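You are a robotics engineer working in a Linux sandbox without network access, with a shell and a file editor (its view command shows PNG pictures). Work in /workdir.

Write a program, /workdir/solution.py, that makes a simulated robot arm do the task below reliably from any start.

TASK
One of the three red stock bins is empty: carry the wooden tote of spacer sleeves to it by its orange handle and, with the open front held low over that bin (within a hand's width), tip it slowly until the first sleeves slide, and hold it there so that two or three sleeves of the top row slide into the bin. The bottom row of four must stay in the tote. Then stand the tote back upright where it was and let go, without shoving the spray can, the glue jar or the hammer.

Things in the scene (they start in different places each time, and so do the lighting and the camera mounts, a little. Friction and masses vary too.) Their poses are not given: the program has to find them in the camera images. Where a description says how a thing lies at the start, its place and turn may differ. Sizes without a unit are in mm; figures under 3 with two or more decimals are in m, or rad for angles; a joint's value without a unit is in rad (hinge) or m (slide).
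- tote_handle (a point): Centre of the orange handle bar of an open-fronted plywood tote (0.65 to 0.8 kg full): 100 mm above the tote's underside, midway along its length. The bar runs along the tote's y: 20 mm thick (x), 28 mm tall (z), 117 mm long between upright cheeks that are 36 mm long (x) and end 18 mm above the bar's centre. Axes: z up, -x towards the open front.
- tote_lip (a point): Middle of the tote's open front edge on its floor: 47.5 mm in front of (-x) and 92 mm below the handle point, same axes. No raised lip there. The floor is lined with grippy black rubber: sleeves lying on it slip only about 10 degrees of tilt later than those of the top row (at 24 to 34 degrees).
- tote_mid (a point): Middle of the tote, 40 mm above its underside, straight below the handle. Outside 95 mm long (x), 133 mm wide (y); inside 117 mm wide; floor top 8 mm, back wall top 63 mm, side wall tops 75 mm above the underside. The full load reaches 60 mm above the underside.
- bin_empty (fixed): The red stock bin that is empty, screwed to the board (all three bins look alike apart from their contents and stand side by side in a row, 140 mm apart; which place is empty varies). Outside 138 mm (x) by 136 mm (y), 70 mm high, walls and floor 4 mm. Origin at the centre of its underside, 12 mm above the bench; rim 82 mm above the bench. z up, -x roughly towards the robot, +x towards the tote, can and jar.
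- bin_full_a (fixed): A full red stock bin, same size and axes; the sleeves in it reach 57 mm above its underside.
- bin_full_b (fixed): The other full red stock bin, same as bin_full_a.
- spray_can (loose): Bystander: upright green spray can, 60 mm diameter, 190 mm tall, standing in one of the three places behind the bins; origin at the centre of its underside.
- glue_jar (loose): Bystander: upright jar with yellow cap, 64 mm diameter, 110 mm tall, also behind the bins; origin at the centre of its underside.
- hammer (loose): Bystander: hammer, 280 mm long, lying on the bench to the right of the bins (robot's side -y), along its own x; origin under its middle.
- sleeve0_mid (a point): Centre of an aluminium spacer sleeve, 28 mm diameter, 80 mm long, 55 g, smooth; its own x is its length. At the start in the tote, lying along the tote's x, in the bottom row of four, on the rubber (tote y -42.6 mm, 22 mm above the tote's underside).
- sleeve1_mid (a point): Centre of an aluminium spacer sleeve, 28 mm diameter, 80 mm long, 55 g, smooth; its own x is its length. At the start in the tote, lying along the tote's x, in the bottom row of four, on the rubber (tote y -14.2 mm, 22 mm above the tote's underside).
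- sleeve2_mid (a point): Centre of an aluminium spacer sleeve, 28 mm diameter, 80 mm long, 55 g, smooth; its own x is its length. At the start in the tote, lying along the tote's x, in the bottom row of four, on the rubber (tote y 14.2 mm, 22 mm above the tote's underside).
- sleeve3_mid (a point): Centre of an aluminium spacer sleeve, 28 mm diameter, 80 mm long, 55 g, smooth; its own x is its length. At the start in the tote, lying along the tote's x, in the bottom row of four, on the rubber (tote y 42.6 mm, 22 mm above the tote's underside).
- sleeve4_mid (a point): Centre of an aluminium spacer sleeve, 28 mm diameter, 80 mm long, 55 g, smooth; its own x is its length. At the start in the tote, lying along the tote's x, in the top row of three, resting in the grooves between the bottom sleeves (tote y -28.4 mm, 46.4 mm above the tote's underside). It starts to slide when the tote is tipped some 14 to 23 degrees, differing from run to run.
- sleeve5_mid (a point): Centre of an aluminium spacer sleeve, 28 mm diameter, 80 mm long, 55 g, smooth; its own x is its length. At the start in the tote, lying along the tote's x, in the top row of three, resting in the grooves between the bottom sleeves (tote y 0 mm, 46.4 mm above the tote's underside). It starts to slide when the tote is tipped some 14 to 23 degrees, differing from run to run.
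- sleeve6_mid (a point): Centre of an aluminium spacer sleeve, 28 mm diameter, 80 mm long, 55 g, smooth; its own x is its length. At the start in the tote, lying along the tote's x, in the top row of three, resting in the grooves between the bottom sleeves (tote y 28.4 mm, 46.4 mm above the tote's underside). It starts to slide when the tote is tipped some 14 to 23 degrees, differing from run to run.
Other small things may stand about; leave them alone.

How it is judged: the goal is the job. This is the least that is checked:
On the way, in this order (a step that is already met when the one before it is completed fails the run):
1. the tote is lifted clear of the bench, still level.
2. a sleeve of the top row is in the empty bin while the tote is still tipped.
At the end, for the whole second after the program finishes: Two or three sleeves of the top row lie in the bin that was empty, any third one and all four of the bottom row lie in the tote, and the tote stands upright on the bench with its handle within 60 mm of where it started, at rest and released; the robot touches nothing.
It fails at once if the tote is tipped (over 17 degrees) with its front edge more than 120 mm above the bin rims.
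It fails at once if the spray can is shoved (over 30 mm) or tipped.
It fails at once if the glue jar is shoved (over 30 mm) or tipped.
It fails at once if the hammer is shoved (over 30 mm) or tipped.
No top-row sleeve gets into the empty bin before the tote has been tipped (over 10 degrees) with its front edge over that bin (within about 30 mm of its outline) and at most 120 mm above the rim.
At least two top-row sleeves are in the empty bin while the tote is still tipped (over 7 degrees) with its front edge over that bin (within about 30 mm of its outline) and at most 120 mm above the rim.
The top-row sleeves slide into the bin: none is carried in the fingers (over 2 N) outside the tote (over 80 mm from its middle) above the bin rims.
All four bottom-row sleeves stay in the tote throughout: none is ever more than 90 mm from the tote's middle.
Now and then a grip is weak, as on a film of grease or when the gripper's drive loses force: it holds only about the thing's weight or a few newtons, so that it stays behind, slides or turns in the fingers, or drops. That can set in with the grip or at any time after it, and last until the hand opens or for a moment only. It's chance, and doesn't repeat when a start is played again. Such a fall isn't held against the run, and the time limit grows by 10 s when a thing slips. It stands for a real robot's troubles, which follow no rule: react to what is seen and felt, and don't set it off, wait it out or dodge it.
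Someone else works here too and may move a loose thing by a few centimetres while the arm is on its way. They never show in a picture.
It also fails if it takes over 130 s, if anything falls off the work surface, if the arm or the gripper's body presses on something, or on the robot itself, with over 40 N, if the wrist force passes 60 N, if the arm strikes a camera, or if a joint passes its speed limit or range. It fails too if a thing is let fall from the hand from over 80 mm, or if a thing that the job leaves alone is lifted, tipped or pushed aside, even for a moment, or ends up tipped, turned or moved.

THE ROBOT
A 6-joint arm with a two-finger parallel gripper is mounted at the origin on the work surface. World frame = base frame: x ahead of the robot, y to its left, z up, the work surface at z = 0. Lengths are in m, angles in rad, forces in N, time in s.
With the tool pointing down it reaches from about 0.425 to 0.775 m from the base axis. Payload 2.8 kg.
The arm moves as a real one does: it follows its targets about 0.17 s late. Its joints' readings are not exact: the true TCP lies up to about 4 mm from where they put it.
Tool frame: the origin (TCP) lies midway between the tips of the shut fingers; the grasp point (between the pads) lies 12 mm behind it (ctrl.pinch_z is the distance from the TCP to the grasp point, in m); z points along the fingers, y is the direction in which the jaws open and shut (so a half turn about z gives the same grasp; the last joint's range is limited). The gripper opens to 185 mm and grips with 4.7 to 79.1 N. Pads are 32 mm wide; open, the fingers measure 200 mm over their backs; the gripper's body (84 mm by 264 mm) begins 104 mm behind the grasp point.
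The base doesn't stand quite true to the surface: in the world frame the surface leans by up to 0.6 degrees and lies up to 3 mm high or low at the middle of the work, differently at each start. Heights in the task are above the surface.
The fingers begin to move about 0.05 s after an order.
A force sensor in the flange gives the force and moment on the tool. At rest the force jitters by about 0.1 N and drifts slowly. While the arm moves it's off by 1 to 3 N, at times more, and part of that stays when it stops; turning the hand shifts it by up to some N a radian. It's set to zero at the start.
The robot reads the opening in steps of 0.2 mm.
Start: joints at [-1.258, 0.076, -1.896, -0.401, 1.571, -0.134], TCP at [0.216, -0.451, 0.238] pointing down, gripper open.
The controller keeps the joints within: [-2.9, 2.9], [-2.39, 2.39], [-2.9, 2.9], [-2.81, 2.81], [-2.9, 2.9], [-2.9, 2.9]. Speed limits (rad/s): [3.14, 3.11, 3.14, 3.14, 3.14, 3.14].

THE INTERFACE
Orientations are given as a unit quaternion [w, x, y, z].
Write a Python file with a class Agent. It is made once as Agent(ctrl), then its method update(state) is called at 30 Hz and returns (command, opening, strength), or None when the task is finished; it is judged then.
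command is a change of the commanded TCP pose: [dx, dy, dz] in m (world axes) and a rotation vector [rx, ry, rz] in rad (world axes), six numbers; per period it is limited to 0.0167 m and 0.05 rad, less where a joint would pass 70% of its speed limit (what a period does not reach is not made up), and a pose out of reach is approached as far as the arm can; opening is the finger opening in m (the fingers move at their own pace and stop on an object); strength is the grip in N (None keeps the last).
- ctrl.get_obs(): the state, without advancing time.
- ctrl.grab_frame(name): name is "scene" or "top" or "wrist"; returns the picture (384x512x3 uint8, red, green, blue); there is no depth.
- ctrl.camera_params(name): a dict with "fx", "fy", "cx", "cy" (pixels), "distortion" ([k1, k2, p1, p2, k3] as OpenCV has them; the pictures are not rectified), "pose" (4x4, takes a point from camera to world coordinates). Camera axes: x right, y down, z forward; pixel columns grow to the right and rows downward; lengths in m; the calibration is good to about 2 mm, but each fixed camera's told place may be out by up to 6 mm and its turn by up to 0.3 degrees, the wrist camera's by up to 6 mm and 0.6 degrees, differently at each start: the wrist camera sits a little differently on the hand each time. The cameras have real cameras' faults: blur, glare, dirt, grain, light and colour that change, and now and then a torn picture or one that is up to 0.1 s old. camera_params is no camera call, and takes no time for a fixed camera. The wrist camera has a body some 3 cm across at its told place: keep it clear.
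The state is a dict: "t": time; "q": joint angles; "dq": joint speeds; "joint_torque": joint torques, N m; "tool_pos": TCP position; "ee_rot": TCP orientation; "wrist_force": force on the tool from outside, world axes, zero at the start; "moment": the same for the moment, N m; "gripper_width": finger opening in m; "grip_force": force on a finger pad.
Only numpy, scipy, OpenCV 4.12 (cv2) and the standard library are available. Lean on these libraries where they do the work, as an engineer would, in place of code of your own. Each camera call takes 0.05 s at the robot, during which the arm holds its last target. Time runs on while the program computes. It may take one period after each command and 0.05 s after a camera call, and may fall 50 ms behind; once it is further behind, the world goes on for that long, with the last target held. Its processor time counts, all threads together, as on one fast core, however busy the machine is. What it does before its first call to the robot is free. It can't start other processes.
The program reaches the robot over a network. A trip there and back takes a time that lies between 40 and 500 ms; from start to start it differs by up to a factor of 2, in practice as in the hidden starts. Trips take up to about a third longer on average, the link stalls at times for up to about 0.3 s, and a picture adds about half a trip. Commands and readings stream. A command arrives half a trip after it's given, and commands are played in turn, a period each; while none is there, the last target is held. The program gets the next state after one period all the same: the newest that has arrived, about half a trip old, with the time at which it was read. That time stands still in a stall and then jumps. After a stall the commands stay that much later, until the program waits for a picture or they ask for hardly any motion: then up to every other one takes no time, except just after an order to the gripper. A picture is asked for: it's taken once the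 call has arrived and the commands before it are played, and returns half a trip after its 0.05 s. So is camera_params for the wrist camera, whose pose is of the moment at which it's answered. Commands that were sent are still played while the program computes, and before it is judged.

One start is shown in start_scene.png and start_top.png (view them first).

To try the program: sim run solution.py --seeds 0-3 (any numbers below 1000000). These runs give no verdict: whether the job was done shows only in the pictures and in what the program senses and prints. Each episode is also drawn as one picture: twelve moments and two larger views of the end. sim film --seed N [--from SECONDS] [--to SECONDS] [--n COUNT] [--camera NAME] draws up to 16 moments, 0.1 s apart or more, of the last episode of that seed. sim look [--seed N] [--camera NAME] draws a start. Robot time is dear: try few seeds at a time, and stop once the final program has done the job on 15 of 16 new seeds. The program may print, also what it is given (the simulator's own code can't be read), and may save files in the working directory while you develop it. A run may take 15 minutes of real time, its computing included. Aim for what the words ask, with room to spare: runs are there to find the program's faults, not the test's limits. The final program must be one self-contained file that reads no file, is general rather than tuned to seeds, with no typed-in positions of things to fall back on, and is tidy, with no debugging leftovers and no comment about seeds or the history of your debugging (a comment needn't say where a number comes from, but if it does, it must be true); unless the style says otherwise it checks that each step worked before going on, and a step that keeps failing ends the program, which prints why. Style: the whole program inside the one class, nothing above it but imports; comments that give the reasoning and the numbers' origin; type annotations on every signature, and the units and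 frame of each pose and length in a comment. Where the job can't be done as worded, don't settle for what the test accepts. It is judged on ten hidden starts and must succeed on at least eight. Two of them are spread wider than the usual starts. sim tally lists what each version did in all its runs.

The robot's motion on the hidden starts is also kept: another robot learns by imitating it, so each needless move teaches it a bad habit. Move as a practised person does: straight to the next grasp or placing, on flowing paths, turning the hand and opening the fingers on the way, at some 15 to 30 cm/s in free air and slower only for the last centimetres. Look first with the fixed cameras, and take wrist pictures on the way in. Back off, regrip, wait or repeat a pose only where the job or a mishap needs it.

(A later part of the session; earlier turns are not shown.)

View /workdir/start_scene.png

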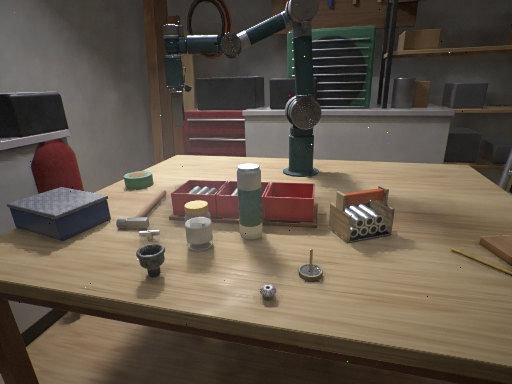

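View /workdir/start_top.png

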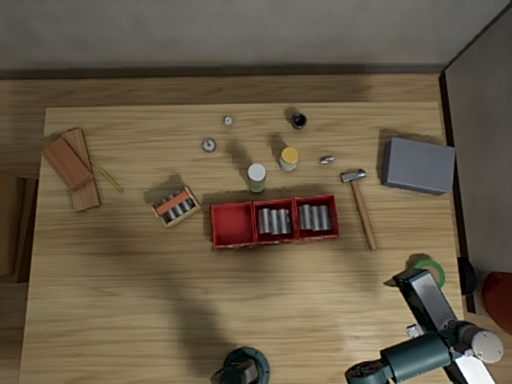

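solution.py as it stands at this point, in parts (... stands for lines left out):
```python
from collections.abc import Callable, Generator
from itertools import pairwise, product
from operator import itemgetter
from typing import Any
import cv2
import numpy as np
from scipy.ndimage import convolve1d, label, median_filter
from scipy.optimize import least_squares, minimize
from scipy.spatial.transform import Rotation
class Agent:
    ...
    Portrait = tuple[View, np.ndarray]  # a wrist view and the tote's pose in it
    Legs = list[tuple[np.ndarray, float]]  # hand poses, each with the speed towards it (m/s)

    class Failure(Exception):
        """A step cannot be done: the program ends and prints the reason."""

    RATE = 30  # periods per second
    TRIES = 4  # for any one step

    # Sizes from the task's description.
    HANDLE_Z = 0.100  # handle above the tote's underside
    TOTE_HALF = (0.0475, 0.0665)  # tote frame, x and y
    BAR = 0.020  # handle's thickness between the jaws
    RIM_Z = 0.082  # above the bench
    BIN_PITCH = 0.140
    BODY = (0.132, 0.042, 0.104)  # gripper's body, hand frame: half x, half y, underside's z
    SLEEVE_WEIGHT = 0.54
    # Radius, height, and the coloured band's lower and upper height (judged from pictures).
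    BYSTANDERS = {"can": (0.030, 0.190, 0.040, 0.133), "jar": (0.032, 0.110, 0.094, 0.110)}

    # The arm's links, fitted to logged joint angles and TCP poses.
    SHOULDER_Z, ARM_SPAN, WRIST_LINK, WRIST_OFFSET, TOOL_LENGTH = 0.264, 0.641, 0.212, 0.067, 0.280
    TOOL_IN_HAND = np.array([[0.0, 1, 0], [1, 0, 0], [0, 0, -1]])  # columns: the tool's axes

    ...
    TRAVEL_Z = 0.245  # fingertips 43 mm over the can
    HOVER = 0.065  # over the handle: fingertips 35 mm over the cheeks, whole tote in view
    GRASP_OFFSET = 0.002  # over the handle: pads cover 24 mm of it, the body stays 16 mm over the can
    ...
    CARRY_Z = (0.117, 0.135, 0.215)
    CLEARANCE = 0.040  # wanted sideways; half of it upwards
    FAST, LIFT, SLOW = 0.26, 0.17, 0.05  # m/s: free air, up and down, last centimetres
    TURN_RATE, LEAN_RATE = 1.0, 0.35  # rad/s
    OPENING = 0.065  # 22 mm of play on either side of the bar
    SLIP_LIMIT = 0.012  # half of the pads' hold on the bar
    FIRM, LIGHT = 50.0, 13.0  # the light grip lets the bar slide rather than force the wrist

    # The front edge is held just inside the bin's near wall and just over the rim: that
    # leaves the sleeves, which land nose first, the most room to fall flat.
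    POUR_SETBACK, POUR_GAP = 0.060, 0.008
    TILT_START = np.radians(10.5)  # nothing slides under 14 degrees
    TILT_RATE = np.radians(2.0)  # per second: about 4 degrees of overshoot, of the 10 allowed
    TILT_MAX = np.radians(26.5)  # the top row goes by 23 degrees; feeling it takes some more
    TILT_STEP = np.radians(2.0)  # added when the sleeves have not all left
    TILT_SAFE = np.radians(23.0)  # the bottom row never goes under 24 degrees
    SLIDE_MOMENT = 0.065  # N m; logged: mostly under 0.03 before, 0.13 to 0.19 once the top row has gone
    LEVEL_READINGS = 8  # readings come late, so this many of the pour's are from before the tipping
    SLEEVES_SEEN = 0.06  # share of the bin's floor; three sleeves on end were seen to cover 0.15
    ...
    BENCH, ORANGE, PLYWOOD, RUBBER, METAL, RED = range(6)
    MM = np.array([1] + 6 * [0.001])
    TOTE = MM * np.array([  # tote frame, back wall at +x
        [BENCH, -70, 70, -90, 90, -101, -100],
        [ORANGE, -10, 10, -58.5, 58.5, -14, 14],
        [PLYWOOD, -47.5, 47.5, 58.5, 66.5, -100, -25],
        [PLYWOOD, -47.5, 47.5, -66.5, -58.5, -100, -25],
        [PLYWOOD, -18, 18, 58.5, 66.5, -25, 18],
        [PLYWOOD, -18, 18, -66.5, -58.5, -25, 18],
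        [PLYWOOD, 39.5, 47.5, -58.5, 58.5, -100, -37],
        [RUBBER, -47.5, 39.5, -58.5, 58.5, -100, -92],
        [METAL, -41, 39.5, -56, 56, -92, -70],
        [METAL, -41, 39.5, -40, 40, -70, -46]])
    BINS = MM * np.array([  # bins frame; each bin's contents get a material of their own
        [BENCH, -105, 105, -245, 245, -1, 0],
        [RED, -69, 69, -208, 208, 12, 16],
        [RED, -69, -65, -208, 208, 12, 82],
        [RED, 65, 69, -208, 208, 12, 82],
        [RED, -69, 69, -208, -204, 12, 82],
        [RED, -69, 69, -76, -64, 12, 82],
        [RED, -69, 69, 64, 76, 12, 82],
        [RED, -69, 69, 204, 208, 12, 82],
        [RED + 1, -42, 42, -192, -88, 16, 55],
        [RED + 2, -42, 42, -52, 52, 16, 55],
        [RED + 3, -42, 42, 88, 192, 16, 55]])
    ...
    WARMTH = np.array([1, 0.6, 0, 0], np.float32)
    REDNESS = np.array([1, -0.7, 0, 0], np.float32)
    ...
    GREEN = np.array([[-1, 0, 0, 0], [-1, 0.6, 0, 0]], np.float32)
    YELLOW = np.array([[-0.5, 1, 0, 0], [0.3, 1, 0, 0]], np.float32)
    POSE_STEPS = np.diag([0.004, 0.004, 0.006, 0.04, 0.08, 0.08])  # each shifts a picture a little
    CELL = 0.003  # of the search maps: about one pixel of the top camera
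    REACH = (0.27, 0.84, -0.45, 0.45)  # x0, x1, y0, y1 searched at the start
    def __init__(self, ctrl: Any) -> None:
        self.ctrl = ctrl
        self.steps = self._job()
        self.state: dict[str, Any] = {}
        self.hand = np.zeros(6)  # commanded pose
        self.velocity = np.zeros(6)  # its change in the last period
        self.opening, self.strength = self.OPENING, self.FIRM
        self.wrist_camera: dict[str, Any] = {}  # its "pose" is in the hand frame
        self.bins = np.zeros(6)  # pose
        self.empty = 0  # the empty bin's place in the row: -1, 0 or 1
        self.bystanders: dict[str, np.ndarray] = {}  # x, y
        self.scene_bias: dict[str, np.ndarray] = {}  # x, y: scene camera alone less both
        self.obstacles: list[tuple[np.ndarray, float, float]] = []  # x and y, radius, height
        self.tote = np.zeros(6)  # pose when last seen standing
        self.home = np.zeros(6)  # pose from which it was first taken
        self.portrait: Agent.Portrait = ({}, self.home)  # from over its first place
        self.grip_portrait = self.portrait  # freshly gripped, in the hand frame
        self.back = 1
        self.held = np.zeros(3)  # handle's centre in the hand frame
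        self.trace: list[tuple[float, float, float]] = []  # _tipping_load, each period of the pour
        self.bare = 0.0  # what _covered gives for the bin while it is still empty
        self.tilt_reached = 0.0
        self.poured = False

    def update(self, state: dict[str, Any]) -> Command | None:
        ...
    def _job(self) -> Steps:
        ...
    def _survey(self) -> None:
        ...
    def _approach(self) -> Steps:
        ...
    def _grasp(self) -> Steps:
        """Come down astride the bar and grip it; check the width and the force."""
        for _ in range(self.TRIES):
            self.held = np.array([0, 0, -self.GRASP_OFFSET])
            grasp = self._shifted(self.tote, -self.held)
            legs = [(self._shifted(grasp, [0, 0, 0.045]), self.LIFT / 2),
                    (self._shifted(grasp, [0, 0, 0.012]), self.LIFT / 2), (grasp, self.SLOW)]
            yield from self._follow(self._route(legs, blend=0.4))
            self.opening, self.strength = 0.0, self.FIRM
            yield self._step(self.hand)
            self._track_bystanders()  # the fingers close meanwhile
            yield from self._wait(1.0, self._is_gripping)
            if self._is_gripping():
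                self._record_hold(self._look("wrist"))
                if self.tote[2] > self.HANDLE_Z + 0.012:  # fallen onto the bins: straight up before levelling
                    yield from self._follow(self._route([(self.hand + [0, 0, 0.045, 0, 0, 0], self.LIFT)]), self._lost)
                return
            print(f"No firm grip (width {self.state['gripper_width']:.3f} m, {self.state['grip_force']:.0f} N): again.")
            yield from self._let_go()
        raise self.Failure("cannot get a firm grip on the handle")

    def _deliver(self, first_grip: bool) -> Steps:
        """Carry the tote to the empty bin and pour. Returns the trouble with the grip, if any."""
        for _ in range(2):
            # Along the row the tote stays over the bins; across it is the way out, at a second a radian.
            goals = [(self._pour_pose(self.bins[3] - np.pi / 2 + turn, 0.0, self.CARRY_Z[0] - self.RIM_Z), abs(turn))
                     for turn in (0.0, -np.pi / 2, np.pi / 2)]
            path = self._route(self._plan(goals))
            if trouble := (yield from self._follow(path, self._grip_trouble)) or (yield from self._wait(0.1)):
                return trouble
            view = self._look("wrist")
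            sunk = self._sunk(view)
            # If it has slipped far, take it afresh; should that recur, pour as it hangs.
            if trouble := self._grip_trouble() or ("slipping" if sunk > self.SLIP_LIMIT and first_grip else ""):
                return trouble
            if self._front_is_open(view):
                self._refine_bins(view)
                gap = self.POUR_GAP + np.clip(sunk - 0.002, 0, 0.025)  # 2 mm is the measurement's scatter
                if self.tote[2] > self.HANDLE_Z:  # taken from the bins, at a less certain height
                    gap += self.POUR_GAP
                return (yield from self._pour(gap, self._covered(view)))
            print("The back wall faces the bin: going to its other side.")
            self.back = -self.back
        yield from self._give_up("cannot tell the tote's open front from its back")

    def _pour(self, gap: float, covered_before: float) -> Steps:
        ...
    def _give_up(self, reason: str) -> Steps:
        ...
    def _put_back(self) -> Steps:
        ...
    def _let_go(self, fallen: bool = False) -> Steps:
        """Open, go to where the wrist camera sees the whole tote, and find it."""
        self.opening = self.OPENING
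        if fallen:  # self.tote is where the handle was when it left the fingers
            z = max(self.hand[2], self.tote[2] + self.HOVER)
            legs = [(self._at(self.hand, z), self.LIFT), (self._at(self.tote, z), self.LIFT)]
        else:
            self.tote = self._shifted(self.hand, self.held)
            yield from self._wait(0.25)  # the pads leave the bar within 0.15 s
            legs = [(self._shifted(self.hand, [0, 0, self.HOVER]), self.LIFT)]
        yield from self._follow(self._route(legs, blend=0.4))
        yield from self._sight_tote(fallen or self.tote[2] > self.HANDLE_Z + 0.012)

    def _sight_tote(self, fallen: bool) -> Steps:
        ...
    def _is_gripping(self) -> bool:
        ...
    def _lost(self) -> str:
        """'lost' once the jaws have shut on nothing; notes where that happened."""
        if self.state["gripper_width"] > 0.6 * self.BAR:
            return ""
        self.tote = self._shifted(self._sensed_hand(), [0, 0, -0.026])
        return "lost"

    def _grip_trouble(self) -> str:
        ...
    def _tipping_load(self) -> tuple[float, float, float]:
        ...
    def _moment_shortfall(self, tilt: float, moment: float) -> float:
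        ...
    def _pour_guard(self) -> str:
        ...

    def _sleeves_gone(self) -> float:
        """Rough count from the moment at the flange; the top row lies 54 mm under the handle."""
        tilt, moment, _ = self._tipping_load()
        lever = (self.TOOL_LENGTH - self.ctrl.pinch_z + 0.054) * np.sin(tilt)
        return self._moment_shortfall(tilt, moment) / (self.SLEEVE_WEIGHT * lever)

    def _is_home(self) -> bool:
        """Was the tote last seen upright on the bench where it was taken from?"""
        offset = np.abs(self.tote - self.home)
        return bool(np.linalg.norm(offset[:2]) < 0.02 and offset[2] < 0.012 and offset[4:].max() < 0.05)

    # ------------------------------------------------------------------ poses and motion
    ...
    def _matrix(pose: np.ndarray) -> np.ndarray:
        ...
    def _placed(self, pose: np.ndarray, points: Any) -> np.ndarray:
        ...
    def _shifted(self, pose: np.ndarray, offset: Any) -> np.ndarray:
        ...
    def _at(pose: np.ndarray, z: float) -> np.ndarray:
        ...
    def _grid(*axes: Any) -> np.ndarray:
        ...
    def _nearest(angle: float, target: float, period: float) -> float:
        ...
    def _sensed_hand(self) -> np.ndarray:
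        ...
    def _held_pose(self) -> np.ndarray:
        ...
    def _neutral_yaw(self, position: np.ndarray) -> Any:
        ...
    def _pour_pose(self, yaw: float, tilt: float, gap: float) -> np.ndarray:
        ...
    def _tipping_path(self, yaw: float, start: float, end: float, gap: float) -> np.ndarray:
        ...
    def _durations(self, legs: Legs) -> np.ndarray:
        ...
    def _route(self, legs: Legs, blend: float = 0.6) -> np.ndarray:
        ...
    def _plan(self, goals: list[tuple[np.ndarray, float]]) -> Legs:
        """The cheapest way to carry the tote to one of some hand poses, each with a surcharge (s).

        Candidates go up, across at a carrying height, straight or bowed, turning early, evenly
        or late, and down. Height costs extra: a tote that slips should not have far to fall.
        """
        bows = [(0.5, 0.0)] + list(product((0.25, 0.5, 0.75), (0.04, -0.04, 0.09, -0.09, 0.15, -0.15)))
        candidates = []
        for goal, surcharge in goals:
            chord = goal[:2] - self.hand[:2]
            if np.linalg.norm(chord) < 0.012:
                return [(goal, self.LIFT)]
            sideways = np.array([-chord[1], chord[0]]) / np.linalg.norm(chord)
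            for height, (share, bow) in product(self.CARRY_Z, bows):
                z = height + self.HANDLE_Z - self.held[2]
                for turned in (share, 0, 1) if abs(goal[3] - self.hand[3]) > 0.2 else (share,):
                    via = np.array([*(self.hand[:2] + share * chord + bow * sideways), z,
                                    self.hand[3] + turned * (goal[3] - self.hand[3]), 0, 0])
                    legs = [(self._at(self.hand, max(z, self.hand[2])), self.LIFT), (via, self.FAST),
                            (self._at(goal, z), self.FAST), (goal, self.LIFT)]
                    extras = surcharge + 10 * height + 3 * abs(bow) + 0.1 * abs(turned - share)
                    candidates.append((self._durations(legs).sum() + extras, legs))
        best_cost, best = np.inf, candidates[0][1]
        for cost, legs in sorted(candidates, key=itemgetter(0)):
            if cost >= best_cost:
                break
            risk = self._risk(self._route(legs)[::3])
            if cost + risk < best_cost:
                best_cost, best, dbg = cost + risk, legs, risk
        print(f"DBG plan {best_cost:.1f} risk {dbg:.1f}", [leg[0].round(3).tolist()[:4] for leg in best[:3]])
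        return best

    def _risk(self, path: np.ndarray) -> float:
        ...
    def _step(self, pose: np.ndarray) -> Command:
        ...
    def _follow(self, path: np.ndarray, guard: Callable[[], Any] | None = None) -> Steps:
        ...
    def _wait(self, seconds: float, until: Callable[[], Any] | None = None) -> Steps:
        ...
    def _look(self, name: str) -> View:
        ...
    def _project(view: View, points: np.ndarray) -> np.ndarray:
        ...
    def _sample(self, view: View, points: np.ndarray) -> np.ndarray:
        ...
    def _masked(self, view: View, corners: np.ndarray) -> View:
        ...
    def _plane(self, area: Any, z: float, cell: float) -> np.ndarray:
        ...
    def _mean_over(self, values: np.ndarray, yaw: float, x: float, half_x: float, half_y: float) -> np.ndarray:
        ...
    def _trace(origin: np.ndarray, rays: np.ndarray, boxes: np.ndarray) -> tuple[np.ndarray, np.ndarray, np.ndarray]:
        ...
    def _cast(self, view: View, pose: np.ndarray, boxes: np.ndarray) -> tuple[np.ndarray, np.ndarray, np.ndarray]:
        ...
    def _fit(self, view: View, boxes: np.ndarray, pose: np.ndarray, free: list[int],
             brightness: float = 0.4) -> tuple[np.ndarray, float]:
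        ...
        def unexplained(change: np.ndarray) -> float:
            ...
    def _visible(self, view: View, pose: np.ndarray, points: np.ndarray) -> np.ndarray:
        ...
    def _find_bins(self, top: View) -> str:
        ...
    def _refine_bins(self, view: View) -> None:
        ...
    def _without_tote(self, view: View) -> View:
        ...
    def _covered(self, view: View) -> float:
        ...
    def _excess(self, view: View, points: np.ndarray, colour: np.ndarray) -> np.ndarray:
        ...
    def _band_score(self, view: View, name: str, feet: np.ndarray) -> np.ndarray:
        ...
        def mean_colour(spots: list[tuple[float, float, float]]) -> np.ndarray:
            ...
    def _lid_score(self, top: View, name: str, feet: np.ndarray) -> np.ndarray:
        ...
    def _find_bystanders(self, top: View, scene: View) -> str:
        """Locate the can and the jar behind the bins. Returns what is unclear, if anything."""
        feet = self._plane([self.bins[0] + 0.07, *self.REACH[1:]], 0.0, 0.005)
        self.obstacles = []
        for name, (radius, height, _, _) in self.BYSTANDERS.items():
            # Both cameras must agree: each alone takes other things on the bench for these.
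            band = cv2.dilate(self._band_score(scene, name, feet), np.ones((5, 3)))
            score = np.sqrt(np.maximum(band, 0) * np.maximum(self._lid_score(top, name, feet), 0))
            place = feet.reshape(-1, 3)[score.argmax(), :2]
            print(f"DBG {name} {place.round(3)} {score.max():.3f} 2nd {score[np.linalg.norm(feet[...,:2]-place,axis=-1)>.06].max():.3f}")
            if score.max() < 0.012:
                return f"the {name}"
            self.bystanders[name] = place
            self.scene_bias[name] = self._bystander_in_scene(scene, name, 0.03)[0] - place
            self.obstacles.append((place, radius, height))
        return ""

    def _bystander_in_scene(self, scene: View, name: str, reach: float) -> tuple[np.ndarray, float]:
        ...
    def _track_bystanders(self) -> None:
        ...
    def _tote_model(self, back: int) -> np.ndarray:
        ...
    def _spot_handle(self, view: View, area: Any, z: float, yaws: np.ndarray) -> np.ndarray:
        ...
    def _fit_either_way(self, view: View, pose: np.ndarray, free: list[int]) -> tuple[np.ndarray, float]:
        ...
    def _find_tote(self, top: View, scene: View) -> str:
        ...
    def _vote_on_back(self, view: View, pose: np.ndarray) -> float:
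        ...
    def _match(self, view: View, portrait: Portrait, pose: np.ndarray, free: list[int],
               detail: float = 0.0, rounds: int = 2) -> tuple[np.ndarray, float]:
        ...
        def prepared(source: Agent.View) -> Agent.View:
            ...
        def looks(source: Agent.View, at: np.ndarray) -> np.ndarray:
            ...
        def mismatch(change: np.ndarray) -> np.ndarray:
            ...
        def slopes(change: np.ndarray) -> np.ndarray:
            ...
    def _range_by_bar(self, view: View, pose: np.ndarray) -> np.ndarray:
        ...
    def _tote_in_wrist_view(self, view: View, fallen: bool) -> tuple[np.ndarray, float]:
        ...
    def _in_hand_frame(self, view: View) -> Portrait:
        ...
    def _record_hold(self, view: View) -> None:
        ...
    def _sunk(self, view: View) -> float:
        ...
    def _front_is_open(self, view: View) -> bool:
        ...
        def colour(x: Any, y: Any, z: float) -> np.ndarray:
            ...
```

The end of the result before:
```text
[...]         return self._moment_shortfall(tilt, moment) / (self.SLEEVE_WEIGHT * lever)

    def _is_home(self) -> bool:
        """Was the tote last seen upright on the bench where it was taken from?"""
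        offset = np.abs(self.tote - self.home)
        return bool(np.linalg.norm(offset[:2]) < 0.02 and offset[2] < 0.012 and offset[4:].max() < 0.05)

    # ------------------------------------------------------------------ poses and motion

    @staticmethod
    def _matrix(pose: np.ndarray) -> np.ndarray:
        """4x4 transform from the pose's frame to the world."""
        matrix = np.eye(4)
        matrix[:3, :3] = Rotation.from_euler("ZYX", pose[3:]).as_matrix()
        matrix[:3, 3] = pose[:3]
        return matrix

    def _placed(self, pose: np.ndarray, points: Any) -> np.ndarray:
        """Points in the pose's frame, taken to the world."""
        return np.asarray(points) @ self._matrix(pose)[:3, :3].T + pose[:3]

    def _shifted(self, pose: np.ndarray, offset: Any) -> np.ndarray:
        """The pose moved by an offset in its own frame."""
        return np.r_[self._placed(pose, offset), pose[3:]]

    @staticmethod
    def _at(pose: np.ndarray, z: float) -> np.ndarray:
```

```bash
cd /workdir; cp solution.py solution_dbg.bak; python3 - <<'E'
exec(open('ed.py').read())
import re
s=re.sub(r'^ *print\(f?"DBG.*\n','',s,flags=re.M)
rep("best_cost, best, dbg = cost + risk, legs, risk","best_cost, best = cost + risk, legs")
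rep('''            score = np.sqrt(np.maximum(band, 0) * np.maximum(self._lid_score(top, name, feet), 0))
''','''            lid = np.maximum(self._lid_score(top, name, feet), 0)
            score = np.sqrt(np.maximum(band, 0) * lid)
            if score.max() < 0.018:  # true places scored 0.023 or more; the can may hide the jar
                score = lid
''')
rep("if self.tote[2] > self.HANDLE_Z + 0.012:  # fallen onto the bins: straight up before levelling\n                    yield from self._follow(self._route([(self.hand + [0, 0, 0.045, 0, 0, 0], self.LIFT)]), self._lost)",
    "if self._is_perched():  # straight up out of the bin before levelling\n                    yield from self._follow(self._route([(self.hand + [0, 0, 0.045, 0, 0, 0], self.LIFT)]))")
rep("if self.tote[2] > self.HANDLE_Z:  # taken from","if self._is_perched():  # taken from")
rep("fallen or self.tote[2] > self.HANDLE_Z + 0.012","fallen or self._is_perched()")
rep("    def _is_home(",'''    def _is_perched(self) -> bool:
        """Was the tote last seen resting on something other than the bench?"""
        return bool(self.tote[2] > self.HANDLE_Z + 0.012)

    def _is_home(''')
rep("self._wait(1.0, self._is_gripping)","self._wait(0.6, self._is_gripping)")
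rep('''            print(f"No firm grip (width {self.state['gripper_width']:.3f} m, {self.state['grip_force']:.0f} N): again.")''','''            print(f"No firm grip ({self.state['gripper_width']:.3f} m, {self.state['grip_force']:.0f} N): again.")''')
rep("        self.tote = self._shifted(self._sensed_hand(), [0, 0, -0.026])\n","        self.tote = self._shifted(self._sensed_hand(), [0, 0, -0.026])  # bar's top at the fingertips\n")
rep("        self.tilt_reached = 0.0\n","        self.tilt_reached = 0.0  # where the tipping last stopped\n")
rep("    TRIES = 4  # for any one step","    TRIES = 4  # for a step that fails; four whole rounds fit in the time allowed")
rep("    BIN_PITCH = 0.140\n","    BIN_PITCH = 0.140  # along the row\n")
rep("SLEEVE_WEIGHT = 0.54\n","SLEEVE_WEIGHT = 0.54  # N\n")
rep("    POUR_SETBACK, POUR_GAP = 0.060, 0.008\n","    POUR_SETBACK, POUR_GAP = 0.060, 0.008  # from the bin's centre; over the rim\n")
rep("# Along the row the tote stays over the bins; across it is the way out, at a second a radian.","# Pouring along the row keeps the tote away from the can, the jar and the arm's base.\n            # Across it is for when that is blocked, so it is charged a second a radian.")
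save()
E
awk 'length>120{print FILENAME": "FNR": "length}' solution.py; grep -n DBG solution.py; sed -n '415,$p' solution.py
```

```text
solution.py: 591: 122
solution.py: 640: 122
solution.py: 687: 121
solution.py: 827: 127
solution.py: 927: 126
    def _placed(self, pose: np.ndarray, points: Any) -> np.ndarray:
        """Points in the pose's frame, taken to the world."""
        return np.asarray(points) @ self._matrix(pose)[:3, :3].T + pose[:3]

    def _shifted(self, pose: np.ndarray, offset: Any) -> np.ndarray:
        """The pose moved by an offset in its own frame."""
        return np.r_[self._placed(pose, offset), pose[3:]]

    @staticmethod
    def _at(pose: np.ndarray, z: float) -> np.ndarray:
        """The pose levelled and put at world height z."""
        return np.array([pose[0], pose[1], z, pose[3], 0, 0])

    @staticmethod
    def _grid(*axes: Any) -> np.ndarray:
        """All points with coordinates from the given lists, one per row."""
        return np.array(list(product(*axes)), float)

    @staticmethod
    def _nearest(angle: float, target: float, period: float) -> float:
        """The angle, give or take whole periods, that is closest to target."""
        return angle - period * round((angle - target) / period)

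    def _sensed_hand(self) -> np.ndarray:
        """The hand's pose by the joints' readings."""
        axes = Rotation.from_quat(self.state["ee_rot"], scalar_first=True).as_matrix() @ self.TOOL_IN_HAND.T
        yaw, pitch, roll = Rotation.from_matrix(axes).as_euler("ZYX")
        position = self.state["tool_pos"] + self.ctrl.pinch_z * axes[:, 2]
        return np.r_[position, self._nearest(yaw, self._neutral_yaw(position), 2 * np.pi), pitch, roll]

    def _held_pose(self) -> np.ndarray:
        return self._shifted(self._sensed_hand(), self.held)

    def _neutral_yaw(self, position: np.ndarray) -> Any:
        """The hand's yaw at which the last joint is in the middle of its range."""
        x, y = position[..., 0], position[..., 1]
        return np.arctan2(y, x) - np.arcsin(self.WRIST_OFFSET / np.hypot(x, y)) - np.pi / 2

    def _pour_pose(self, yaw: float, tilt: float, gap: float) -> np.ndarray:
        """Hand pose with the tote tipped and its lower front edge `gap` over the empty bin's rim."""
        centre = self._placed(self.bins, [0, self.empty * self.BIN_PITCH, self.RIM_Z + gap])
        edge = centre + self.back * self.POUR_SETBACK * np.array([np.cos(yaw), np.sin(yaw), 0])
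        edge_in_hand = self.held + [-self.back * self.TOTE_HALF[0], 0, -self.HANDLE_Z]
        return self._shifted(np.r_[edge, yaw, -self.back * tilt, 0], -edge_in_hand)

    def _tipping_path(self, yaw: float, start: float, end: float, gap: float) -> np.ndarray:
        """Hand poses that go briskly to tilt `start`, then slowly on to `end`, about the front edge."""
        poses = [self._pour_pose(yaw, tilt, gap) for tilt in np.linspace(start, end, 5)]
        seconds = (end - start) / 4 / self.TILT_RATE  # short legs keep the edge in place
        speeds = [self.SLOW] + [np.linalg.norm((after - before)[:3]) / seconds for before, after in pairwise(poses)]
        return self._route(list(zip(poses, speeds)))

    def _durations(self, legs: Legs) -> np.ndarray:
        """Seconds that each leg takes, starting from the commanded pose."""
        poses, speeds = zip(*legs)
        change = np.abs(np.diff([self.hand, *poses], axis=0))
        return 1e-6 + np.max([np.linalg.norm(change[:, :3], axis=1) / speeds, change[:, 3] / self.TURN_RATE,
                              change[:, 4:].max(axis=1) / self.LEAN_RATE], axis=0)

    def _route(self, legs: Legs, blend: float = 0.6) -> np.ndarray:
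        """Hand poses, one per period, along straight legs whose corners are rounded over `blend` s.

        At 0.6 s the sideways acceleration stays near 1 m/s^2; the top row slides at 2.4 or more.
        """
        times = np.r_[0, np.cumsum(self._durations(legs))]
        poses = np.array([self.hand] + [pose for pose, _ in legs])
        half = round(blend * self.RATE / 2)
        ticks = np.arange(1 - half, np.ceil(times[-1] * self.RATE) + half) / self.RATE
        straight = np.stack([np.interp(ticks, times, column) for column in poses.T], axis=1)
        window = np.hanning(2 * half + 1)
        return convolve1d(straight, window / window.sum(), axis=0, mode="nearest")

    def _plan(self, goals: list[tuple[np.ndarray, float]]) -> Legs:
        """The cheapest way to carry the tote to one of some hand poses, each with a surcharge (s).

        Candidates go up, across at a carrying height, straight or bowed, turning early, evenly
        or late, and down. Height costs extra: a tote that slips should not have far to fall.
        """
        bows = [(0.5, 0.0)] + list(product((0.25, 0.5, 0.75), (0.04, -0.04, 0.09, -0.09, 0.15, -0.15)))
        candidates = []
        for goal, surcharge in goals:
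            chord = goal[:2] - self.hand[:2]
            if np.linalg.norm(chord) < 0.012:
                return [(goal, self.LIFT)]
            sideways = np.array([-chord[1], chord[0]]) / np.linalg.norm(chord)
            for height, (share, bow) in product(self.CARRY_Z, bows):
                z = height + self.HANDLE_Z - self.held[2]
                for turned in (share, 0, 1) if abs(goal[3] - self.hand[3]) > 0.2 else (share,):
                    via = np.array([*(self.hand[:2] + share * chord + bow * sideways), z,
                                    self.hand[3] + turned * (goal[3] - self.hand[3]), 0, 0])
                    legs = [(self._at(self.hand, max(z, self.hand[2])), self.LIFT), (via, self.FAST),
                            (self._at(goal, z), self.FAST), (goal, self.LIFT)]
                    extras = surcharge + 10 * height + 3 * abs(bow) + 0.1 * abs(turned - share)
                    candidates.append((self._durations(legs).sum() + extras, legs))
        best_cost, best = np.inf, candidates[0][1]
        for cost, legs in sorted(candidates, key=itemgetter(0)):
            if cost >= best_cost:
                break
            risk = self._risk(self._route(legs)[::3])
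            if cost + risk < best_cost:
                best_cost, best = cost + risk, legs
        return best

    def _risk(self, path: np.ndarray) -> float:
        """Cost in seconds of passing close to things, or to the arm's limits, along hand poses."""
        (length, width), (body_x, body_y, body_z) = self.TOTE_HALF, self.BODY
        tote = self.held + self._grid(np.linspace(-length, length, 4), np.linspace(-width, width, 5), [-self.HANDLE_Z])
        body = self._grid(np.linspace(-body_x, body_x, 8), [-body_y, 0, body_y], [body_z])
        axes = Rotation.from_euler("ZYX", path[:, 3:]).as_matrix()
        points = np.vstack([tote, body]) @ axes.transpose(0, 2, 1) + path[:, None, :3]
        height = points[..., 2]
        in_bins = np.abs((points - self.bins[:3]) @ self._matrix(self.bins)[:3, :2])
        gaps = [np.maximum((in_bins - self.BINS[1, [2, 4]]).max(axis=-1), 2 * (height - self.RIM_Z)) + 0.02]
        for centre, radius, top in self.obstacles:
            gaps.append(np.maximum(np.linalg.norm(points[..., :2] - centre, axis=-1) - radius, 2 * (height - top)))
        crowding = np.maximum(1 - np.min(gaps, axis=2) / self.CLEARANCE, 0)
        radius = np.hypot(path[:, 0], path[:, 1])
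        stretch = np.hypot(radius - self.WRIST_LINK, path[:, 2] + self.TOOL_LENGTH - self.SHOULDER_Z) / self.ARM_SPAN
        twist = np.abs(path[:, 3] - self._neutral_yaw(path))  # the joint ends at 2.9
        return float(np.sum(crowding ** 2 + 5 * crowding ** 4) + 20 * max(0.40 - radius.min(), 0)
                     + 100 * max(stretch.max() - 0.97, 0) + 100 * max(twist.max() - 2.6, 0))

    def _step(self, pose: np.ndarray) -> Command:
        """The command that takes the hand to a pose in one period."""
        old, new = self._matrix(self.hand), self._matrix(pose)
        shift = (new - old)[:3] @ [0, 0, -self.ctrl.pinch_z, 1]
        turn = Rotation.from_matrix(new[:3, :3] @ old[:3, :3].T).as_rotvec()
        self.velocity, self.hand = pose - self.hand, pose.copy()
        return np.r_[shift, turn], self.opening, self.strength

    def _follow(self, path: np.ndarray, guard: Callable[[], Any] | None = None) -> Steps:
        """Run along hand poses; if the guard reports something, brake in 0.2 s and return it."""
        for pose in path:
            if guard and (event := guard()):
                velocity = self.velocity
                for share in np.linspace(1, 0, 7)[1:]:
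                    yield self._step(self.hand + share * velocity)
                return event
            yield self._step(pose)
        return ""

    def _wait(self, seconds: float, until: Callable[[], Any] | None = None) -> Steps:
        """Hold still; if `until` reports something, return it at once."""
        for _ in range(round(seconds * self.RATE)):
            if until and (event := until()):
                return event
            yield self._step(self.hand)
        return ""

    # ------------------------------------------------------------------ pictures

    def _look(self, name: str) -> View:
        """Take a picture and turn it into features that depend little on the light."""
        picture = self.ctrl.grab_frame(name)
        self.state = self.ctrl.get_obs()  # read at about the moment of the picture
        red, green, blue = cv2.split(cv2.GaussianBlur(picture.astype(np.float32), (0, 0), 0.7))
        total = red + green + blue + 60  # the offset keeps dark pixels' grain from looking coloured
        features = cv2.merge([(red - green) / total, (green - blue) / total, 0.1 * np.log(total), np.ones_like(total)])
        if name != "wrist":
            return dict(self.ctrl.camera_params(name), features=features)
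        hand = self._sensed_hand()
        view = dict(self.wrist_camera, pose=self._matrix(hand) @ self.wrist_camera["pose"], features=features)
        features[262:, :, 3] = 0  # the gripper's body; its edge was seen at rows 270 to 305
        for side in (-1, 1):
            jaw = side * (self.state["gripper_width"] / 2 + np.array([0.001, 0.014]))
            view = self._masked(view, self._placed(hand, self._grid(jaw, [-0.02, 0.02], [-0.014, 0.09])))
        return view

    @staticmethod
    def _project(view: View, points: np.ndarray) -> np.ndarray:
        """Pixels of world points. Radial distortion only: the rest is under a quarter pixel."""
        local = (points - view["pose"][:3, 3]) @ view["pose"][:3, :3]
        x, y = local[..., 0] / local[..., 2], local[..., 1] / local[..., 2]
        k1, k2, _, _, k3 = view["distortion"]
        r2 = np.minimum(x * x + y * y, 1.5)
        scale = 1 + r2 * (k1 + r2 * (k2 + r2 * k3))
        return np.stack([view["fx"] * x * scale + view["cx"], view["fy"] * y * scale + view["cy"]], -1).astype(np.float32)

    def _sample(self, view: View, points: np.ndarray) -> np.ndarray:
        """The view's features at world points; zero outside the picture."""
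        pixels = self._project(view, points).reshape(-1, points.shape[-2], 2)
        return cv2.remap(view["features"], pixels, None, cv2.INTER_LINEAR).reshape(*points.shape[:-1], 4)

    def _masked(self, view: View, corners: np.ndarray) -> View:
        """The view with what a convex body (world corners) covers marked as not visible."""
        *colours, visible = cv2.split(view["features"])
        cv2.fillConvexPoly(visible, cv2.convexHull(self._project(view, corners).round().astype(np.int32)), 0.0)
        return dict(view, features=cv2.merge([*colours, visible]))

    def _plane(self, area: Any, z: float, cell: float) -> np.ndarray:
        """A map of world points at height z over the area [x0, x1, y0, y1]."""
        x, y = np.meshgrid(np.arange(area[0], area[1], cell), np.arange(area[2], area[3], cell), indexing="ij")
        return np.dstack([x, y, np.full_like(x, z)])

    def _mean_over(self, values: np.ndarray, yaw: float, x: float, half_x: float, half_y: float) -> np.ndarray:
        """A map's mean over a rectangle that is turned by yaw and set off by x along its own x."""
        cells = int(np.hypot(abs(x) + half_x, half_y) / self.CELL) + 1
        u, v = self.CELL * np.mgrid[-cells:cells + 1, -cells:cells + 1]
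        across, along = u * np.cos(yaw) + v * np.sin(yaw) - x, v * np.cos(yaw) - u * np.sin(yaw)
        kernel = np.clip(np.minimum(half_x - np.abs(across), half_y - np.abs(along)) / self.CELL + 0.5, 0, 1)
        return cv2.filter2D(values, -1, (kernel / kernel.sum()).astype(np.float32), borderType=cv2.BORDER_CONSTANT)

    @staticmethod
    def _trace(origin: np.ndarray, rays: np.ndarray, boxes: np.ndarray) -> tuple[np.ndarray, np.ndarray, np.ndarray]:
        """Where rays (model frame) first meet a model: multiple of the ray (inf: nowhere), box, face's axis."""
        near, far = ((side - origin).T[:, :, None] / rays.T[:, None] for side in (boxes[:, 1::2], boxes[:, 2::2]))
        entries = np.minimum(near, far)
        depth = entries.max(axis=0)
        depth[depth > np.maximum(near, far).min(axis=0)] = np.inf
        box = depth.argmin(axis=0)
        return depth.min(axis=0), box, entries[:, box, np.arange(len(rays))].argmax(axis=0)

    def _cast(self, view: View, pose: np.ndarray, boxes: np.ndarray) -> tuple[np.ndarray, np.ndarray, np.ndarray]:
        """Shoot 4000 camera rays at a model: the points hit (its frame), materials, faces' axes.

        The material is -1 where a ray misses. A mirrored model gets the same rays.
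        """
        camera = np.linalg.inv(self._matrix(pose)) @ view["pose"]
        corners = self._grid(*zip(boxes[:, 1::2].min(axis=0), boxes[:, 2::2].max(axis=0)))
        corners = (corners - camera[:3, 3]) @ camera[:3, :3]
        slopes = np.clip(corners[:, :2] / corners[:, 2:], -1, 1)
        spread = np.outer(np.arange(4000), [0.7548776662, 0.5698402910]) % 1  # R2 sequence: even, no grid
        rays = np.c_[slopes.min(axis=0) + spread * np.ptp(slopes, axis=0), np.ones(4000)] @ camera[:3, :3].T
        depth, box, axes = self._trace(camera[:3, 3], rays, boxes)
        hit = np.isfinite(depth)
        return camera[:3, 3] + rays * np.where(hit, depth, 1)[:, None], np.where(hit, boxes[box, 0], -1).astype(int), axes

    def _fit(self, view: View, boxes: np.ndarray, pose: np.ndarray, free: list[int],
             brightness: float = 0.4) -> tuple[np.ndarray, float]:
        """Adjust a model's pose until each kind of face is most even in colour.

        No colour is assumed. Also returns the share of the colour variance that is explained.
        """
        weights = np.array([1, 1, brightness], np.float32)
        steps = self.POSE_STEPS[free]
        simplex = np.eye(len(free) + 1, len(free), -1)

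        def unexplained(change: np.ndarray) -> float:
            colours = self._sample(view, self._placed(pose + change @ steps, points))[:, :3] * weights
            colours -= colours.mean(axis=0)
            between = sum(np.sum(np.bincount(faces, channel) ** 2 / counts) for channel in colours.T)
            return 1 - between / (np.sum(colours ** 2) + 1e-9)

        for size in (1.0, 0.4):  # the second round sees the faces from the better pose
< truncated lines 250-316 >
...band_score(self, view: View, name: str, feet: np.ndarray) -> np.ndarray:
        """For each place (world points on the bench): how well a bystander's coloured band fits there."""
        radius, _, low, high = self.BYSTANDERS[name]
        colour = self.GREEN if name == "can" else self.YELLOW
        towards = (view["pose"][:3, 3] - feet) * [1, 1, 0]
        towards /= np.linalg.norm(towards, axis=-1, keepdims=True)
        beside = np.cross(towards, [0, 0, 1])

        def mean_colour(spots: list[tuple[float, float, float]]) -> np.ndarray:
            """Spots are (radii towards the camera, radii to the side, height)."""
            return np.mean([self._excess(view, feet + radius * (a * towards + b * beside) + [0, 0, z], colour)
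                            for a, b, z in spots], axis=0)

        middle = (low + high) / 2
        inside = mean_colour([(1, 0, low + 0.006), (1, 0, high - 0.006), (0.6, 0.8, middle), (0.6, -0.8, middle)])
        outside = mean_colour([(1, 0, low - 0.007), (1 if name == "can" else -1, 0, high + 0.007),
                               (0, 1.25, middle), (0, -1.25, middle)])
        return inside - outside

    def _lid_score(self, top: View, name: str, feet: np.ndarray) -> np.ndarray:
        """The same for the round lid from above: the can's is greyer than the bench, the jar's yellower."""
        radius, height, _, _ = self.BYSTANDERS[name]
        colour = -self.WARMTH[None] if name == "can" else self.YELLOW
        values = self._excess(top, feet + [0, 0, height], colour)
        distance = np.hypot(*np.mgrid[-12:13, -12:13]) * (feet[1, 0, 0] - feet[0, 0, 0])
        disc, ring = distance < radius, (distance > radius) & (distance < radius + 0.012)
        return cv2.filter2D(values, -1, (disc / disc.sum() - ring / ring.sum()).astype(np.float32))

    def _find_bystanders(self, top: View, scene: View) -> str:
        """Locate the can and the jar behind the bins. Returns what is unclear, if anything."""
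        feet = self._plane([self.bins[0] + 0.07, *self.REACH[1:]], 0.0, 0.005)
        self.obstacles = []
        for name, (radius, height, _, _) in self.BYSTANDERS.items():
            # Both cameras must agree: each alone takes other things on the bench for these.
            band = cv2.dilate(self._band_score(scene, name, feet), np.ones((5, 3)))
            lid = np.maximum(self._lid_score(top, name, feet), 0)
            score = np.sqrt(np.maximum(band, 0) * lid)
            if score.max() < 0.018:  # true places scored 0.023 or more; the can may hide the jar
                score = lid
            place = feet.reshape(-1, 3)[score.argmax(), :2]
            if score.max() < 0.012:
                return f"the {name}"
            self.bystanders[name] = place
            self.scene_bias[name] = self._bystander_in_scene(scene, name, 0.03)[0] - place
            self.obstacles.append((place, radius, height))
        return ""

    def _bystander_in_scene(self, scene: View, name: str, reach: float) -> tuple[np.ndarray, float]:
        """Best x, y within `reach` of the last known place by the scene camera alone, and its score."""
        x, y = self.bystanders[name]
        feet = self._plane([x - reach, x + reach, y - reach, y + reach], 0.0, self.CELL)
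        score = cv2.GaussianBlur(self._band_score(scene, name, feet), (0, 0), 1.5)
        return feet.reshape(-1, 3)[score.argmax(), :2], float(score.max())

    def _track_bystanders(self) -> None:
        """Someone may have moved one. Its old place stays an obstacle, in case the picture misleads."""
        scene = self._look("scene")
        for name, (radius, height, _, _) in self.BYSTANDERS.items():
            place, score = self._bystander_in_scene(scene, name, 0.08)
            place = place - self.scene_bias[name]
            if score > 0.02 and np.linalg.norm(place - self.bystanders[name]) > 0.015:
                self.bystanders[name] = place
                self.obstacles.append((place, radius, height))

    # ------------------------------------------------------------------ the tote

    def _tote_model(self, back: int) -> np.ndarray:
        """The tote's boxes with the back wall at +x (back = 1) or at -x."""
        boxes = self.TOTE.copy()
        boxes[:, 1:3] = np.sort(back * boxes[:, 1:3], axis=1)
        return boxes

    def _spot_handle(self, view: View, area: Any, z: float, yaws: np.ndarray) -> np.ndarray:
        """Rough pose of an orange strip at height z that has grey sleeves on both sides."""
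        points = self._plane(area, z + 0.008, self.CELL)
        features = self._sample(view, points)
        warmth = features @ self.WARMTH * features[..., 3]
        scores = np.array([self._mean_over(warmth, yaw, 0, 0.009, 0.056)
                           - np.maximum(*(self._mean_over(warmth, yaw, x, 0.008, 0.045) for x in (-0.023, 0.023)))
                           for yaw in yaws])
        if z == self.HANDLE_Z:  # on the bench; the red wall between two full bins would pass for it
            in_bins = np.abs((points - self.bins[:3]) @ self._matrix(self.bins)[:3, :2])
            scores[:, np.all(in_bins < self.BINS[1, [2, 4]] + 0.02, axis=-1)] = -1
        turn, row, column = np.unravel_index(scores.argmax(), scores.shape)
        return np.r_[points[row, column, :2], z, yaws[turn], 0, 0]

    def _fit_either_way(self, view: View, pose: np.ndarray, free: list[int]) -> tuple[np.ndarray, float]:
        """Fit the tote without favouring either side for the back wall."""
        (first, quality), (second, other) = (self._fit(view, self._tote_model(back), pose, free) for back in (1, -1))
        return (first + second) / 2, max(quality, other)

    def _find_tote(self, top: View, scene: View) -> str:
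        """Locate the tote and its open side. Returns what is unclear, if anything."""
        area = [self.bins[0] - 0.05, *self.REACH[1:]]
        guess = self._spot_handle(top, area, self.HANDLE_Z, np.radians(np.arange(0, 180, 12)))
        # Of the two grasps, half a turn apart, take the one that leaves the last joint more room.
        guess[3] = self._nearest(guess[3], self._neutral_yaw(guess), np.pi)
        self.tote, quality = self._fit_either_way(top, guess, [0, 1, 3])
        if quality < 0.4:
            return "the tote"
        for centre, radius, height in self.obstacles:
            if np.linalg.norm(centre - scene["pose"][:2, 3]) < np.linalg.norm(self.tote[:2] - scene["pose"][:2, 3]):
                scene = self._masked(scene, self._grid(*(value + [-radius, radius] for value in centre[:, None]), [0, height]))
        in_scene, _ = self._fit_either_way(scene, self.tote, [0, 1])
        self.back = 1 if self._vote_on_back(top, self.tote) + self._vote_on_back(scene, in_scene) > 0 else -1
        return ""

    def _vote_on_back(self, view: View, pose: np.ndarray) -> float:
        """Evidence for the back wall being at +x, from the spots that show wood only one way round."""
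        points, plus, _ = self._cast(view, pose, self._tote_model(1))
        _, minus, _ = self._cast(view, pose, self._tote_model(-1))
        seen = self._visible(view, pose, points) & (plus >= 0) & (minus >= 0)
        agreed = [seen & (plus == material) & (minus == material) for material in (self.PLYWOOD, self.METAL)]
        if min(spots.sum() for spots in agreed) < 20:
            return 0.0
        # Wood is warmer than metal, and lacks the open side's thin dark marks: rubber and bores.
        colours = self._sample(view, self._placed(pose, points))[:, :2]
        wood, metal = (np.median(colours[spots], axis=0) for spots in agreed)
        warm = 0.4 - np.linalg.norm(colours - wood, axis=1) / np.linalg.norm(wood - metal)
        marks = dict(view, features=cv2.morphologyEx(view["features"], cv2.MORPH_BLACKHAT, np.ones((7, 7))))
        plain = 0.5 - self._sample(marks, self._placed(pose, points))[:, 2] / 0.025
        likeness = np.clip([plain, np.minimum(plain, warm)], -0.5, 0.5).sum(axis=0)
        woods = [self.PLYWOOD, self.BENCH]
        side = np.isin(plus, woods).astype(float) - np.isin(minus, woods)
        return float(side[seen] @ likeness[seen])

    def _match(self, view: View, portrait: Portrait, pose: np.ndarray, free: list[int],
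               detail: float = 0.0, rounds: int = 2) -> tuple[np.ndarray, float]:
        """Adjust the tote's pose until it looks as in an earlier wrist picture; also the correlation.

        Unlike _fit this ignores the background, so it serves over the bins and gives the height.
        detail: weight of fine marks such as the grooves between sleeves, beside the colours.
        """
        def prepared(source: Agent.View) -> Agent.View:
            features = source["features"].copy()
            features[..., 2] = detail * (features[..., 2] - cv2.GaussianBlur(features[..., 2], (0, 0), 2.5))
            return dict(source, features=features)

        def looks(source: Agent.View, at: np.ndarray) -> np.ndarray:
            values = self._sample(source, self._placed(at, points))[:, :3].astype(float)
            values -= values.mean(axis=0)
            return values.ravel() / (values.std() + 1e-9)

        def mismatch(change: np.ndarray) -> np.ndarray:
            return looks(view, pose + change @ steps) - reference

        def slopes(change: np.ndarray) -> np.ndarray:
            """Differences over about a pixel: OpenCV interpolates in steps of 1/32."""
            nudges = 0.2 * np.eye(len(free))
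            return np.transpose([mismatch(change + nudge) - mismatch(change - nudge) for nudge in nudges]) / 0.4

        steps = self.POSE_STEPS[free]
        view, earlier, earlier_pose = prepared(view), prepared(portrait[0]), portrait[1]
        model = self._tote_model(self.back)
        eye = (np.linalg.inv(self._matrix(earlier_pose)) @ earlier["pose"])[:3, 3]  # tote frame
        for _ in range(rounds):
            points, materials, _ = self._cast(view, pose, model)
            # Stay inside the outline, where no background shows between the sleeves' ends.
            x, y = self.back * points[:, 0], np.abs(points[:, 1])
            inside = (materials > self.BENCH) & (x > -0.033) & (x < 0.044) & (y < 0.064)
            points = points[inside & self._visible(view, pose, points) & self._visible(earlier, earlier_pose, points)]
            points = points[self._trace(eye, points - eye, model)[0] > 0.995]  # not hidden by the tote then
            if len(points) < 300:
                return pose, 0.0
            reference = looks(earlier, earlier_pose)
            result = least_squares(mismatch, np.zeros(len(free)), slopes, bounds=(-5, 5), loss="cauchy", f_scale=0.5,
                                   ftol=1e-3, max_nfev=10)
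            pose = pose + result.x @ steps
        return pose, 1 - float(np.mean(result.fun ** 2)) / 2

    def _range_by_bar(self, view: View, pose: np.ndarray) -> np.ndarray:
        """Move the tote's pose along the line of sight until the orange bar has its true length."""
        length, top = 2 * self.TOTE[1, 4], self.TOTE[1, 6]
        along = np.arange(-0.12, 0.12, 0.001)
        line = self._grid([0], along, [top])
        earlier = self._sample(self.portrait[0], self._placed(self.portrait[1], line))[:, :2]
        orange = np.median(earlier[np.abs(along) < 0.05], axis=0)
        cheek = np.median(earlier[np.abs(np.abs(along) - 0.063) < 0.002], axis=0)
        colours = self._sample(view, self._placed(pose, line))[:, :2]
        runs, count = label(median_filter((colours - (orange + cheek) / 2) @ (orange - cheek) > 0, 5))
        if not count:
            return pose
        bar = along[runs == 1 + np.bincount(runs)[1:].argmax()]
        if not 0.6 < np.ptp(bar) / length < 1.5:
            return pose
        eye = view["pose"][:3, 3]
        middle = eye + (self._placed(pose, [0, bar.mean(), top]) - eye) * length / (np.ptp(bar) + 0.001)
        return self._shifted(np.r_[middle, pose[3:]], [0, 0, -top])

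    def _tote_in_wrist_view(self, view: View, fallen: bool) -> tuple[np.ndarray, float]:
        """Pose of the tote near its last known place, and the quality of the fit (0 to 1)."""
        x, y, _, yaw = self.tote[:4]
        area = [x - 0.15, x + 0.15, y - 0.15, y + 0.15]
        yaws = yaw + np.radians(np.arange(-60, 61, 10))
        standing = self._spot_handle(view, area, self.HANDLE_Z, yaws)
        if not fallen:
            return self._fit(view, self._tote_model(self.back), standing, [0, 1, 3])
        # It may have come to rest on the bins, or leaning into one.
        fits = []
        for guess in (standing, self._spot_handle(view, area, self.HANDLE_Z + self.RIM_Z - 0.01, yaws)):
            for _ in range(2):
                guess = self._range_by_bar(view, self._match(view, self.portrait, guess, [0, 1, 3], rounds=1)[0])
            fits += [self._match(view, self.portrait, guess + [0, 0, 0, 0, lean, 0], [0, 1, 3, 4]) for lean in (-0.3, 0, 0.3)]
        pose, quality = max(fits, key=itemgetter(1))
        if pose[2] < self.HANDLE_Z + 0.02 and abs(pose[4]) < 0.15:
            return self._fit(view, self._tote_model(self.back), self._at(pose, self.HANDLE_Z), [0, 1, 3])
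        return pose, quality ** 2

    def _in_hand_frame(self, view: View) -> Portrait:
        """A wrist view and the held tote's pose, both in the hand frame."""
        return dict(view, pose=self.wrist_camera["pose"]), np.r_[self.held, 0, 0, 0]

    def _record_hold(self, view: View) -> None:
        """Keep a picture of the fresh grip, and note where this camera sees the tote in the hand."""
        local, expected = self._in_hand_frame(view)
        pose, quality = self._match(local, self.portrait, expected, [0, 1])
        if quality > 0.6 and np.abs(pose[:2]).max() < 0.012:
            self.held = pose[:3]
        self.grip_portrait = self._in_hand_frame(view)

    def _sunk(self, view: View) -> float:
        """How far the full tote's lowest edge has come down in the fingers, by sliding or turning."""
        local, expected = self._in_hand_frame(view)
        pose, quality = self._match(local, self.grip_portrait, expected, [2, 5], detail=3.0)
        return float(expected[2] - pose[2] + self.TOTE_HALF[1] * abs(pose[5])) if quality > 0.6 else 0.0

    def _front_is_open(self, view: View) -> bool:
        """Over the empty bin: does its red show where a wall on the side thought open would be?"""
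        along = np.linspace(0.0, 0.05, 20)  # the half of the tote that the fingers leave in view

        def colour(x: Any, y: Any, z: float) -> np.ndarray:
            points = self._grid(-self.back * np.asarray(x), y, [z])
            return np.median(self._sample(view, self._placed(self._held_pose(), points))[:, :2], axis=0)

        wall = colour([0.043, 0.045], along, -0.037)
        beyond = colour([0.056, 0.060], along, -0.037)
        wood = colour(np.linspace(-0.04, 0.04, 20), [0.0625], -0.025)
        return bool(np.linalg.norm(wall - wood) > 0.4 * np.linalg.norm(wall - beyond))
```

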